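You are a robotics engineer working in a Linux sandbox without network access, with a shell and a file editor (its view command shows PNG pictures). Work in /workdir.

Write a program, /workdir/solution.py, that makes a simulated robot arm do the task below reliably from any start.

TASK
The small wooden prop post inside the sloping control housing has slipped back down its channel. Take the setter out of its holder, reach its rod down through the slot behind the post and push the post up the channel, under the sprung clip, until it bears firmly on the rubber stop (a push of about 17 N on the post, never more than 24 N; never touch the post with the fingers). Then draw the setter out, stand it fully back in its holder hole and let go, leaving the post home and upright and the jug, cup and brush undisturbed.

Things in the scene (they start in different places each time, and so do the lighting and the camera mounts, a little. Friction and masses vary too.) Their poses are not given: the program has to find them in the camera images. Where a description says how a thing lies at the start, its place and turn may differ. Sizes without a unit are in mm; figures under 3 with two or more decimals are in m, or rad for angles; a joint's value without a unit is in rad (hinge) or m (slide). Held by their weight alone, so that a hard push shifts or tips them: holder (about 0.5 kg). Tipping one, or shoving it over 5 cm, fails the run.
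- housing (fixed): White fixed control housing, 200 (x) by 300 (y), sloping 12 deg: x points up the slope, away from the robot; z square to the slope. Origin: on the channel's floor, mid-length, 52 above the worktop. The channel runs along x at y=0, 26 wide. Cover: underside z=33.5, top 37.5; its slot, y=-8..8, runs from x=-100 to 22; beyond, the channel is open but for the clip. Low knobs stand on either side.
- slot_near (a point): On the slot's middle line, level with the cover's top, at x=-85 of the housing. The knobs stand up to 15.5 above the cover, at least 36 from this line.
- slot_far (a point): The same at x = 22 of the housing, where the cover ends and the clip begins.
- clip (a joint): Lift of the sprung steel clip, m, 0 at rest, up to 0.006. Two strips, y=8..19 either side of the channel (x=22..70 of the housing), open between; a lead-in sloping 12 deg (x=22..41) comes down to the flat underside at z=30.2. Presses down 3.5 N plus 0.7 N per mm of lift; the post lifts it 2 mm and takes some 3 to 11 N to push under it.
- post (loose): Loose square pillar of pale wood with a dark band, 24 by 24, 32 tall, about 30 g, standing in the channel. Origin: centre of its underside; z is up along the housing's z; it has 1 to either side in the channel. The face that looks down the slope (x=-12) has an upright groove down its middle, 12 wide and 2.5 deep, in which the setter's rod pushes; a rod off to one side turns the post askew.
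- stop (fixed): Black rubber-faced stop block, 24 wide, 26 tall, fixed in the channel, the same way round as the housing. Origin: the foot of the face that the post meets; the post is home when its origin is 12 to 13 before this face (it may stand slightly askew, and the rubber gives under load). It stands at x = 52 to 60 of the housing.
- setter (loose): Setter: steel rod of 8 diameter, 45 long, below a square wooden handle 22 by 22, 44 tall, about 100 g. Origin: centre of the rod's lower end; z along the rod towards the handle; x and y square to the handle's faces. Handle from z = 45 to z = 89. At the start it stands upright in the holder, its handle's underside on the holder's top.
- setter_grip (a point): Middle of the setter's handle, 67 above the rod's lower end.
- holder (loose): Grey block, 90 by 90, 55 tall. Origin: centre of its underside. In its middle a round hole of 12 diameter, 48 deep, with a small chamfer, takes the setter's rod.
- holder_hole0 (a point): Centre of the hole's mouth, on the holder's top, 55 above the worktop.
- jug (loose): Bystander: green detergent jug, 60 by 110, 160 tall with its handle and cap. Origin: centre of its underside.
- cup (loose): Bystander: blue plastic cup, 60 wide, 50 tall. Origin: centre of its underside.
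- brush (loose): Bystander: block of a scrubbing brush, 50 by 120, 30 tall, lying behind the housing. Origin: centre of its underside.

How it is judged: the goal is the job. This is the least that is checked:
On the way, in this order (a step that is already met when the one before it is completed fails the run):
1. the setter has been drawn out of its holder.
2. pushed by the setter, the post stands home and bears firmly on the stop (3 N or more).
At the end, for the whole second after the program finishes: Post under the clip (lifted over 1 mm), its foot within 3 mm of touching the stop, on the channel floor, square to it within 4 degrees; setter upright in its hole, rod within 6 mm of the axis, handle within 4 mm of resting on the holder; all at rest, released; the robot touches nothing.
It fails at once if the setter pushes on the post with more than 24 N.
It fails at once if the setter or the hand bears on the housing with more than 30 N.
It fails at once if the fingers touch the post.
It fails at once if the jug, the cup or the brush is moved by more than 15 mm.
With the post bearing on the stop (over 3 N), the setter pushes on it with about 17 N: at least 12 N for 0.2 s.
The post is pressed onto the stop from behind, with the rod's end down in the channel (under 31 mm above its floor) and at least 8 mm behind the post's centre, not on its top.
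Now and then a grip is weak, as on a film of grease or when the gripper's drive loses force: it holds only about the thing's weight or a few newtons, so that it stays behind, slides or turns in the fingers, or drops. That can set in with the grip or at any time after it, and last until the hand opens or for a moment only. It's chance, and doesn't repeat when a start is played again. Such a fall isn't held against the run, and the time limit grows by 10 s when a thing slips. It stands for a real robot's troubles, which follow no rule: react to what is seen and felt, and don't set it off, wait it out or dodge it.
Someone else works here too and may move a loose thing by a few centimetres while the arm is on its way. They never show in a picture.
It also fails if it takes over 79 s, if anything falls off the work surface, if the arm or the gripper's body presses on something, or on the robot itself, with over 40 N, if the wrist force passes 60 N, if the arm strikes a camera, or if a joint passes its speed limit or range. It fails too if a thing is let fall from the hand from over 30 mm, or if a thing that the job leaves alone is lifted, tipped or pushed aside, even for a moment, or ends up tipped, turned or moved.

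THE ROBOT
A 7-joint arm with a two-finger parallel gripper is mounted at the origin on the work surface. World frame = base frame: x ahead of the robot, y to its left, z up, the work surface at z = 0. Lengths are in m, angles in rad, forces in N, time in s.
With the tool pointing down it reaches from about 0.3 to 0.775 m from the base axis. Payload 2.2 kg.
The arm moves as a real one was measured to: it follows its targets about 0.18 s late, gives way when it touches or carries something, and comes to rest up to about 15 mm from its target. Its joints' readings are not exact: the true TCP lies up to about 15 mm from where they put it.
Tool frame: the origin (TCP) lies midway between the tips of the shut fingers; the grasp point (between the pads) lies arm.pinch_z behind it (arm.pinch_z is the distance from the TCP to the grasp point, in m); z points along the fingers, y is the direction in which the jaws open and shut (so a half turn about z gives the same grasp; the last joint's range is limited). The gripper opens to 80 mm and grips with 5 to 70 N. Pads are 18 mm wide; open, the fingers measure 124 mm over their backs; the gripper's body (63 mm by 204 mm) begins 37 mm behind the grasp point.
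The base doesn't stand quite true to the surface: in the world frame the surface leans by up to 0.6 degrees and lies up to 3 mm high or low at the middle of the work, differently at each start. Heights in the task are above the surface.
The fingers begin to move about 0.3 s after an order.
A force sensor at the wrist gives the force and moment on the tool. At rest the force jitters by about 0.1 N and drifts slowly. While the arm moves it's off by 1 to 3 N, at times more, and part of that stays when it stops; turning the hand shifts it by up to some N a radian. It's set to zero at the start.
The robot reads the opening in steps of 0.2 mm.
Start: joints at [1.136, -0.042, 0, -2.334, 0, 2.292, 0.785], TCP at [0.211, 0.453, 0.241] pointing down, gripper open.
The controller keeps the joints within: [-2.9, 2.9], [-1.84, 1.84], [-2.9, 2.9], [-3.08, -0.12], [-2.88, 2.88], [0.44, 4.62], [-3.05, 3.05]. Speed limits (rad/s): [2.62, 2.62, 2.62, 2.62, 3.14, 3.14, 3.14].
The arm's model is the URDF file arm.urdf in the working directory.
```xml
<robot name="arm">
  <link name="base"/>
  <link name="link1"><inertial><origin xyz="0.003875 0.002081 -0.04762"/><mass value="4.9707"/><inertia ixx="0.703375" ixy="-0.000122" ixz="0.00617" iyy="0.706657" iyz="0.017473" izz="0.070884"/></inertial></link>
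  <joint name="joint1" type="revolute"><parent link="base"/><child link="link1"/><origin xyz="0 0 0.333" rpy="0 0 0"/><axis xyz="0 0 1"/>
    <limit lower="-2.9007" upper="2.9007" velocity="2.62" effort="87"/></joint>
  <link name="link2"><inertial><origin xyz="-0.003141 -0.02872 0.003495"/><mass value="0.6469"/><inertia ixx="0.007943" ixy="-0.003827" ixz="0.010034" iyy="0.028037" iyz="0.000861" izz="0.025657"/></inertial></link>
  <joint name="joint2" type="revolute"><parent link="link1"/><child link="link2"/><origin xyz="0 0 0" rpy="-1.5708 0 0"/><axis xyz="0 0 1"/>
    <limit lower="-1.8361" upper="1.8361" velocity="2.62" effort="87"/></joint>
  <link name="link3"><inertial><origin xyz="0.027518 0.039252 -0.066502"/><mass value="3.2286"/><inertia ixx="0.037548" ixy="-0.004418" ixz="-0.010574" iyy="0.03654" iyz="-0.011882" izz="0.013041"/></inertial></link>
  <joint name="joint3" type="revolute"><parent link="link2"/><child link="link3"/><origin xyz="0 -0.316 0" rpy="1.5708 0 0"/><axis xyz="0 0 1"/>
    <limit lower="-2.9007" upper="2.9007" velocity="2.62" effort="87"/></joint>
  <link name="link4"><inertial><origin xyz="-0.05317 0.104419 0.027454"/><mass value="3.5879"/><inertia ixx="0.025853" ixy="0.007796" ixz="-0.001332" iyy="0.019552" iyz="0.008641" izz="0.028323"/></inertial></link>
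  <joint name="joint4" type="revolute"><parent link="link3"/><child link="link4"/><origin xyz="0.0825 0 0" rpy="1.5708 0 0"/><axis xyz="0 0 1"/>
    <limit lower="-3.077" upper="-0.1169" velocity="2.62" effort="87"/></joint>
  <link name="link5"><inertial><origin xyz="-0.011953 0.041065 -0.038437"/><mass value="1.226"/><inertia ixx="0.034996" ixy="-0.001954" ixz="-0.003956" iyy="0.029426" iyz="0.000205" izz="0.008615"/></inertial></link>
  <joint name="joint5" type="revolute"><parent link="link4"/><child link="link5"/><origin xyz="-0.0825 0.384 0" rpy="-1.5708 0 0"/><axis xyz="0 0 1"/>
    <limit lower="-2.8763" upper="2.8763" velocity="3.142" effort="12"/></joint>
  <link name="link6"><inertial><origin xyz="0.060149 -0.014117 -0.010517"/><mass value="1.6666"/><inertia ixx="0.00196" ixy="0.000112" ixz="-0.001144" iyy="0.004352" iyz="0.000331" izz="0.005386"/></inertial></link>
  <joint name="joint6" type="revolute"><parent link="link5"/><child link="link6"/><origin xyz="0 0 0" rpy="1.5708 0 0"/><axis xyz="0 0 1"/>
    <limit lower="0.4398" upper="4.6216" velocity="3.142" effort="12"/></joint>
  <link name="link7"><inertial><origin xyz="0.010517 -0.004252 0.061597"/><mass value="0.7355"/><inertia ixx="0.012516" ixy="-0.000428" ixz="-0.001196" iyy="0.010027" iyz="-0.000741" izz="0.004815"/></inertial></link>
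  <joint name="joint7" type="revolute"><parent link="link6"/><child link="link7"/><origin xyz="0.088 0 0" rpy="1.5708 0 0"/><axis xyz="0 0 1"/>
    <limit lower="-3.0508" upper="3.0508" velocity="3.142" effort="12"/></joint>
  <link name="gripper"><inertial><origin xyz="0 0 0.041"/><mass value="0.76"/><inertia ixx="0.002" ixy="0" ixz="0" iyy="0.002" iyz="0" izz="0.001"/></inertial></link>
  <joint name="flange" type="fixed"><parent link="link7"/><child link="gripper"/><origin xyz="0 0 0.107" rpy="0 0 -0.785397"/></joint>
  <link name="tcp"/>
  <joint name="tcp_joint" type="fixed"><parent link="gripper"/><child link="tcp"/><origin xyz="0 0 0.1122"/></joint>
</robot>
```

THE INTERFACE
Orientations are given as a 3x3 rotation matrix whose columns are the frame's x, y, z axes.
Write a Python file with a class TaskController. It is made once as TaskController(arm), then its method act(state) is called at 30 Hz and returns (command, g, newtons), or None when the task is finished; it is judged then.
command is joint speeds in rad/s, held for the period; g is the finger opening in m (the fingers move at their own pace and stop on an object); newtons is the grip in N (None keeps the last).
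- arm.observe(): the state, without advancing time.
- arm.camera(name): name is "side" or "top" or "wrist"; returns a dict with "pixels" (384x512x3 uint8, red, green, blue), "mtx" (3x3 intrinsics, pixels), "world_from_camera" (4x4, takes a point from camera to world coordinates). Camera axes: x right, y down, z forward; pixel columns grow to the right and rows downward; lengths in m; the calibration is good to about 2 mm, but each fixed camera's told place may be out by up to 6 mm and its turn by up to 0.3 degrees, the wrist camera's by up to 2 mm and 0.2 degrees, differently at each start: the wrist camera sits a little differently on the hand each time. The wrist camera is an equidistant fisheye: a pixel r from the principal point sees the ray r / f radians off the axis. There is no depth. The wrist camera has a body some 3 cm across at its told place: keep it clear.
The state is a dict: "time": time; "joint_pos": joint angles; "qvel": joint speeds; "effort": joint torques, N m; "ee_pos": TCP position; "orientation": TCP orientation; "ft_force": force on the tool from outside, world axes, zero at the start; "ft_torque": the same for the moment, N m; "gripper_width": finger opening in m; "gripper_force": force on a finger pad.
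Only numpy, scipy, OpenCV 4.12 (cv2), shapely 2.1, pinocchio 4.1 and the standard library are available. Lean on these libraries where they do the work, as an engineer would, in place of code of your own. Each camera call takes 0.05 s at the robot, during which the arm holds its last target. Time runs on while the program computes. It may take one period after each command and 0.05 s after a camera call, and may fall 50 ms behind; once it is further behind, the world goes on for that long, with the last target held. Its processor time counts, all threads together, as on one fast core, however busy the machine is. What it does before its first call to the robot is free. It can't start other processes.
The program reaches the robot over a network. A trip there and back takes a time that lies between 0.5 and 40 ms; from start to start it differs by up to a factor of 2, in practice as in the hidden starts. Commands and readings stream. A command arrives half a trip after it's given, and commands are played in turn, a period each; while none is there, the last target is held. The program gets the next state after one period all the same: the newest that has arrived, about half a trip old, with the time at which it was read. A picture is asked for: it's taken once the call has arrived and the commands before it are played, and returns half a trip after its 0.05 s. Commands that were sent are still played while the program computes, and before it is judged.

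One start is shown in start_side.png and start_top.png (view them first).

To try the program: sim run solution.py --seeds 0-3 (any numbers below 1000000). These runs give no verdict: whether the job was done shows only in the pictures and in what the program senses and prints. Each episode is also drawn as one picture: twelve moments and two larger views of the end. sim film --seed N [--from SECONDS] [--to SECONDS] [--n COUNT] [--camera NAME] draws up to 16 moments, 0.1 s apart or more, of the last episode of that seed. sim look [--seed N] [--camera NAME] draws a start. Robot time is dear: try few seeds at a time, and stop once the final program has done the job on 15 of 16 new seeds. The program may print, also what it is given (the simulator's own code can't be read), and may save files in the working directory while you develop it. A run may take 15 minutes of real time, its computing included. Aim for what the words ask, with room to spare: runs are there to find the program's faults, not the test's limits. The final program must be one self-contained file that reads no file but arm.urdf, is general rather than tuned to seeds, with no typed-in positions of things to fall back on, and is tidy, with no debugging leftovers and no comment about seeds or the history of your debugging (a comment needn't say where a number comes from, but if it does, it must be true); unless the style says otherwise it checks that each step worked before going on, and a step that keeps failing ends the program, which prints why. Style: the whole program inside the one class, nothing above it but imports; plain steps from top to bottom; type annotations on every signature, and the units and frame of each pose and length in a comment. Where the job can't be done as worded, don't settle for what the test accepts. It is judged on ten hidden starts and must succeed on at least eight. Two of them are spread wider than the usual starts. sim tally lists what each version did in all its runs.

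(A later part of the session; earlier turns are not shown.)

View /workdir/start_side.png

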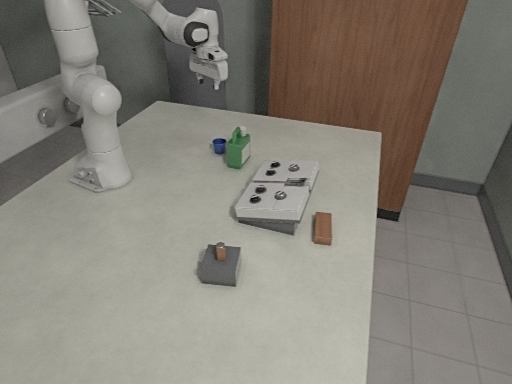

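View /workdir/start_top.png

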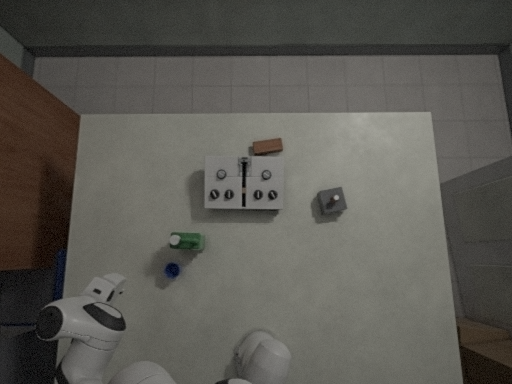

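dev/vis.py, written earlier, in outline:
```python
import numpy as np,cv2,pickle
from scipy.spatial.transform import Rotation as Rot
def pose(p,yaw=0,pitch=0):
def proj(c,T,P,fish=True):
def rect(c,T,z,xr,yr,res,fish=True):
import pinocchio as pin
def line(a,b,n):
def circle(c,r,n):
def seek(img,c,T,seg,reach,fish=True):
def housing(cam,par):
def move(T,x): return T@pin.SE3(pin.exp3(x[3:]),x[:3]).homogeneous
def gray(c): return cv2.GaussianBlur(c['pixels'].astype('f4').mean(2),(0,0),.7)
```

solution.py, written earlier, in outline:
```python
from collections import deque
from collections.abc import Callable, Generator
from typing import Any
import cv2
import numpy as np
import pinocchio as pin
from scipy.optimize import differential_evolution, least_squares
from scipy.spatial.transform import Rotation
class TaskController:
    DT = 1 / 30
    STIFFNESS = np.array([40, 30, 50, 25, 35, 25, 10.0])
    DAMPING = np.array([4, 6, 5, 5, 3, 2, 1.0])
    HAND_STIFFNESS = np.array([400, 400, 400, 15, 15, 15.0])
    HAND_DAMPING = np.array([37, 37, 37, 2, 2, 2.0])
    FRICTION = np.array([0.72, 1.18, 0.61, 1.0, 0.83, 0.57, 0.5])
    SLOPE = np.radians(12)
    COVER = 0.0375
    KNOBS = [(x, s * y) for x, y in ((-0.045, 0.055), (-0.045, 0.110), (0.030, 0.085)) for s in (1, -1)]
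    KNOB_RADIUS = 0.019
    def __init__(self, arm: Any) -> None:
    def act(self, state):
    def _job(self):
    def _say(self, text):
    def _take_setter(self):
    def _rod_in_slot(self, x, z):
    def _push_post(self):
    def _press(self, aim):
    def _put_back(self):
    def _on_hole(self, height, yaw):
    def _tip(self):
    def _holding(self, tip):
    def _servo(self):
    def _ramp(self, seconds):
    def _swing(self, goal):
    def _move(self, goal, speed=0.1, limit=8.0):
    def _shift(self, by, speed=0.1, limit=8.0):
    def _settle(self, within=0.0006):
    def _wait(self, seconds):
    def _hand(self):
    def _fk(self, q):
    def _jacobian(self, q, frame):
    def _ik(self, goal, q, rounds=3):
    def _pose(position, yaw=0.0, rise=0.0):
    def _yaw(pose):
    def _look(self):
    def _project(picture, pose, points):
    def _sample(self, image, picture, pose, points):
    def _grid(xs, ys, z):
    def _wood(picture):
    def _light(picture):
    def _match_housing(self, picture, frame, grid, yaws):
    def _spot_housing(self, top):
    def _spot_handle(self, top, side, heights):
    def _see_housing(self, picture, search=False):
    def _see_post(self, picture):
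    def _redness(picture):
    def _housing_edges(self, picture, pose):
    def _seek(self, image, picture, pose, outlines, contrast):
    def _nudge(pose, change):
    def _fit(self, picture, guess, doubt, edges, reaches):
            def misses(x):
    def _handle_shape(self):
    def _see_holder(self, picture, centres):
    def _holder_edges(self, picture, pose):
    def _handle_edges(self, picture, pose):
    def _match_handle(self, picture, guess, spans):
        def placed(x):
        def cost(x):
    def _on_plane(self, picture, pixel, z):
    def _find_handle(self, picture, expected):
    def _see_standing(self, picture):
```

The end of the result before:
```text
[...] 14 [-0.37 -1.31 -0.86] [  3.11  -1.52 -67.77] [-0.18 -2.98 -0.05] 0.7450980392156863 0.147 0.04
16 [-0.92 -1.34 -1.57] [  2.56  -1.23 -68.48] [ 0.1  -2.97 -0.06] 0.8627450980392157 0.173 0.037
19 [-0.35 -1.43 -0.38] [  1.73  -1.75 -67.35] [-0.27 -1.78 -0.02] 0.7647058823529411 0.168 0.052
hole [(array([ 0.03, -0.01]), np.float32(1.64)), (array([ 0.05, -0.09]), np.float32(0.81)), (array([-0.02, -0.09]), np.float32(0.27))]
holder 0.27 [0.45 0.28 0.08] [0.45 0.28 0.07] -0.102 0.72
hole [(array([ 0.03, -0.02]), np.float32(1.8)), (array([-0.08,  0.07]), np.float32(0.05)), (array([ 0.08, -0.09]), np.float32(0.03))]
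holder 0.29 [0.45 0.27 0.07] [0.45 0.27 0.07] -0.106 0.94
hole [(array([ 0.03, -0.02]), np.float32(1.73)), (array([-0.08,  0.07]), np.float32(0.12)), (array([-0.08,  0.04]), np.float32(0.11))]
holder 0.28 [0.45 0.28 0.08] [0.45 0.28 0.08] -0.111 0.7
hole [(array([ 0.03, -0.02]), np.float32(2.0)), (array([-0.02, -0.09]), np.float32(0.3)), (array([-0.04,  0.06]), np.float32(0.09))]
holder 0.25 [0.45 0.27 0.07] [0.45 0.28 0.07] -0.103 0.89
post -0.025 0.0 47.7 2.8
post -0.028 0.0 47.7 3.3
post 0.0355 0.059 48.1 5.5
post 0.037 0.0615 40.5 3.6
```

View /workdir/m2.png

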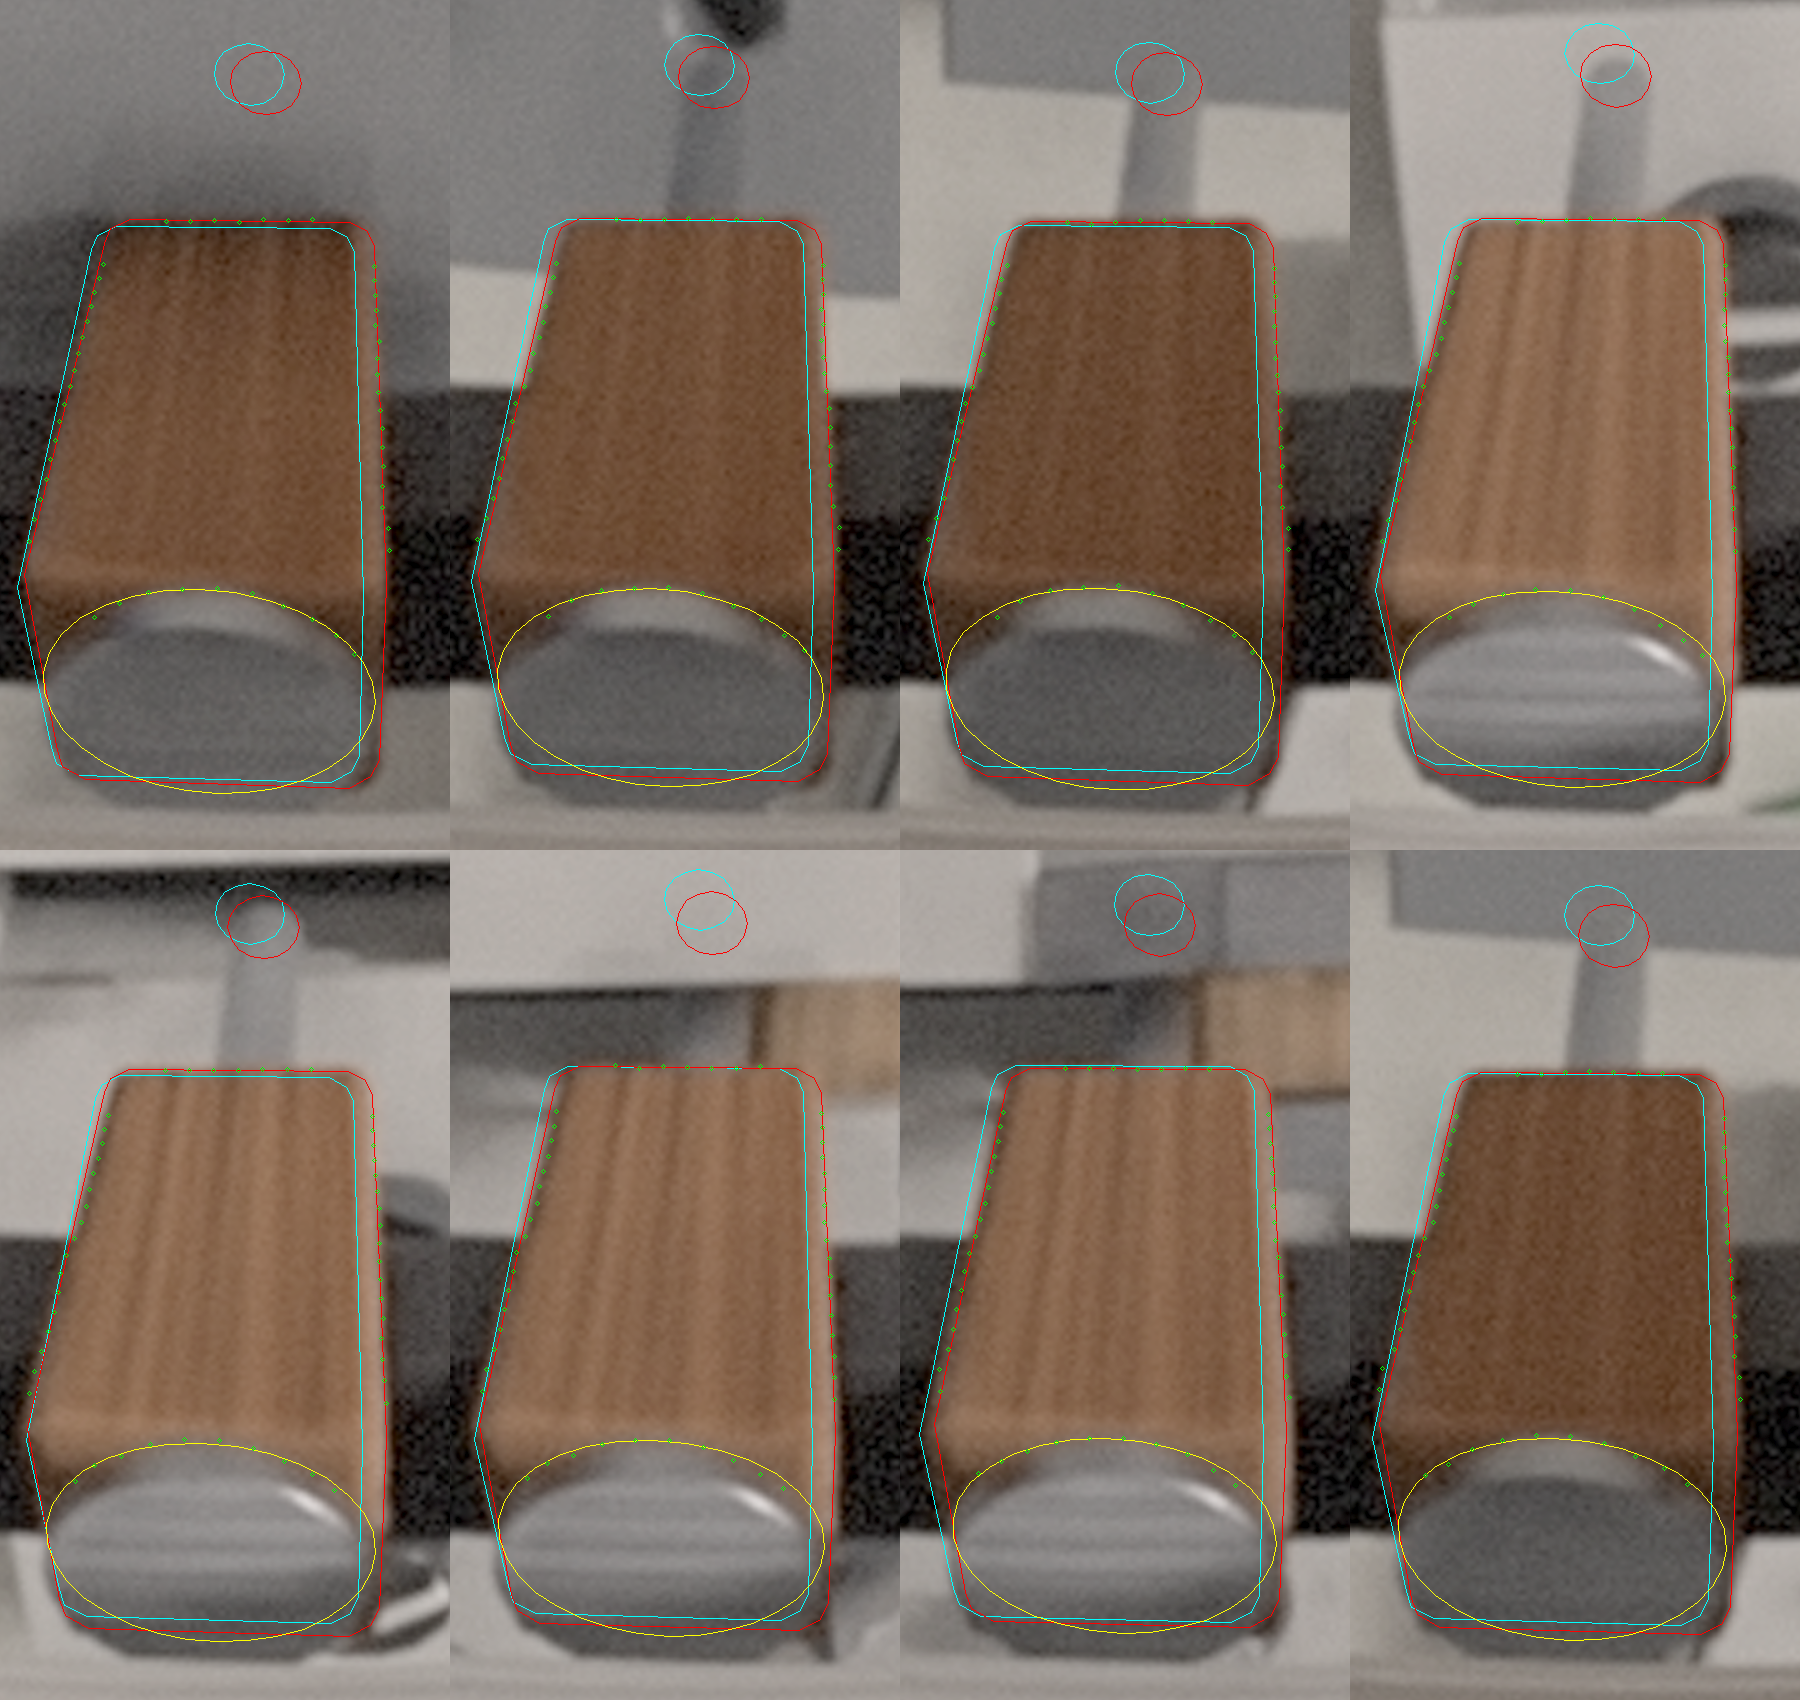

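```bash
cd /workdir; cat > dev/cal2.py <<'E'
import sys,time,itertools;sys.path.insert(0,'dev');sys.path.insert(0,'.')
from vis import *;from solution import TaskController as B
np.set_printoptions(precision=2,suppress=True,linewidth=150)
class A: pinch_z=.0088
c=B(A);l,p=pickle.load(open('data/run_24222.pkl','rb'));p=[x for x in p if x['name']=='wrist'];c.state=p[0]['state'];c.mount=mount=np.linalg.inv(c._hand())@p[0]['world_from_camera'];o=[]
for r,top,cr in itertools.product((.001,.002,.003),(.02,.021,.022),(.01,.0105)):
    signs = np.array([[x, y, z] for x in (1, -1) for y in (1, -1) for z in (1, -1)])
    ways = np.array([[1, 0, 0], [0, 1, 0], [0, 0, 1], [0.71, 0.71, 0], [0.71, 0, 0.71], [0, 0.71, 0.71]])
    c.wood = (signs[:, None] * ([0.011-r, 0.011-r, (top+.022)/2-r] + r * ways)).reshape(-1, 3) + [0, 0, (top-.022)/2]
    a = np.linspace(0, 2 * np.pi, 32, endpoint=False);c.cap=np.c_[cr*np.cos(a),cr*np.sin(a),np.full(32,top)];R=[]
    for i in (5,6,7,8,10,14,19):
        x=dict(p[i],fisheye=True,world_from_camera=mount)
        S,sh=c._fit(x,c.held,np.array([.005,.002,.005,.01,.1,.01]),c._handle_edges,(6,4,2))
        D=np.linalg.inv(c.held)@S;R.append([*(D@[0,0,-.067,1])[:3]*1000,np.degrees(pin.log3(D[:3,:3]))[1],sh,c._project(x,S,circle([0,0,-.067],.004,16)[:,0])[:,1].min()])
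    print(r,top,cr,np.mean(R,0),np.std(R,0))
for i in (6,7,19,20):
    c.hole=c._pose([.42,.29,.065]);x=dict(p[i],fisheye=True);c._see_hole(x);H=c.hole
    im=cv2.resize(x['pixels'][...,::-1],None,fx=3,fy=3,interpolation=cv2.INTER_CUBIC);c.reach=2
    for u in c._project(x,H,c._holder_edges(x,H)[0]): cv2.circle(im,tuple(np.round(u*3+1).astype(int)),1,(0,255,0))
    o.append(im[270:870,480:1000])
cv2.imwrite('m.png',np.vstack([np.hstack(o[:2]),np.hstack(o[2:])]))
E
python3 dev/cal2.py
```

View /workdir/m.png

```text
0.001 0.02 0.01 [  0.66  -1.89 -68.67  -1.68   0.85 211.11] [0.56 0.14 0.44 0.52 0.09 0.95]
0.001 0.02 0.0105 [  1.36  -1.89 -68.31  -2.23   0.8  210.27] [0.53 0.19 0.4  0.48 0.08 0.91]
0.001 0.021 0.01 [ -0.57  -1.93 -69.32  -0.72   0.89 212.58] [0.52 0.19 0.53 0.53 0.06 0.92]
0.001 0.021 0.0105 [  0.08  -1.95 -68.99  -1.25   0.84 211.79] [0.52 0.18 0.47 0.48 0.08 0.9 ]
0.001 0.022 0.01 [ -1.78  -1.96 -69.99   0.19   0.94 213.97] [0.45 0.19 0.59 0.54 0.04 0.89]
0.001 0.022 0.0105 [ -1.1   -2.   -69.65  -0.35   0.91 213.17] [0.48 0.19 0.56 0.5  0.06 0.87]
0.002 0.02 0.01 [  1.86  -1.79 -67.69  -1.84   0.85 209.88] [0.52 0.14 0.4  0.51 0.08 0.92]
0.002 0.02 0.0105 [  2.56  -1.82 -67.32  -2.38   0.79 209.03] [0.49 0.18 0.38 0.48 0.07 0.89]
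0.002 0.021 0.01 [  0.58  -1.86 -68.32  -0.83   0.89 211.46] [0.52 0.17 0.52 0.55 0.05 0.95]
0.002 0.021 0.0105 [  1.32  -1.9  -67.95  -1.4    0.83 210.55] [0.53 0.19 0.46 0.52 0.08 0.92]
0.002 0.022 0.01 [ -0.62  -1.87 -68.94   0.11   0.94 212.9 ] [0.44 0.19 0.56 0.51 0.05 0.86]
0.002 0.022 0.0105 [  0.04  -1.95 -68.67  -0.45   0.9  212.05] [0.46 0.17 0.56 0.51 0.07 0.86]
0.003 0.02 0.01 [  2.98  -1.73 -66.67  -1.9    0.83 208.79] [0.55 0.17 0.46 0.57 0.07 1.03]
0.003 0.02 0.0105 [  3.71  -1.77 -66.4   -2.54   0.77 207.81] [0.57 0.12 0.4  0.57 0.06 1.05]
0.003 0.021 0.01 [  1.72  -1.74 -67.28  -0.91   0.87 210.36] [0.53 0.17 0.46 0.52 0.06 0.94]
0.003 0.021 0.0105 [  2.44  -1.82 -66.98  -1.51   0.83 209.43] [0.56 0.14 0.45 0.56 0.07 1.02]
0.003 0.022 0.01 [  0.48  -1.78 -67.97   0.02   0.93 211.82] [0.49 0.17 0.55 0.55 0.03 0.95]
0.003 0.022 0.0105 [  1.19  -1.85 -67.56  -0.5    0.85 211.01] [0.5  0.16 0.5  0.53 0.08 0.94]
hole [(array([ 0.03, -0.01]), np.float32(1.64)), (array([ 0.05, -0.09]), np.float32(0.81)), (array([-0.02, -0.09]), np.float32(0.27))]
holder 0.27 [0.45 0.28 0.08] [0.45 0.28 0.07] -0.102 0.72
hole [(array([ 0.03, -0.02]), np.float32(1.8)), (array([-0.08,  0.07]), np.float32(0.05)), (array([ 0.08, -0.09]), np.float32(0.03))]
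holder 0.29 [0.45 0.27 0.07] [0.45 0.27 0.07] -0.106 0.94
hole [(array([ 0.03, -0.02]), np.float32(1.73)), (array([-0.08,  0.07]), np.float32(0.12)), (array([-0.08,  0.04]), np.float32(0.11))]
holder 0.28 [0.45 0.28 0.08] [0.45 0.28 0.08] -0.111 0.7
hole [(array([ 0.03, -0.02]), np.float32(2.0)), (array([-0.02, -0.09]), np.float32(0.3)), (array([-0.04,  0.06]), np.float32(0.09))]
holder 0.25 [0.45 0.27 0.07] [0.45 0.28 0.07] -0.103 0.89
```

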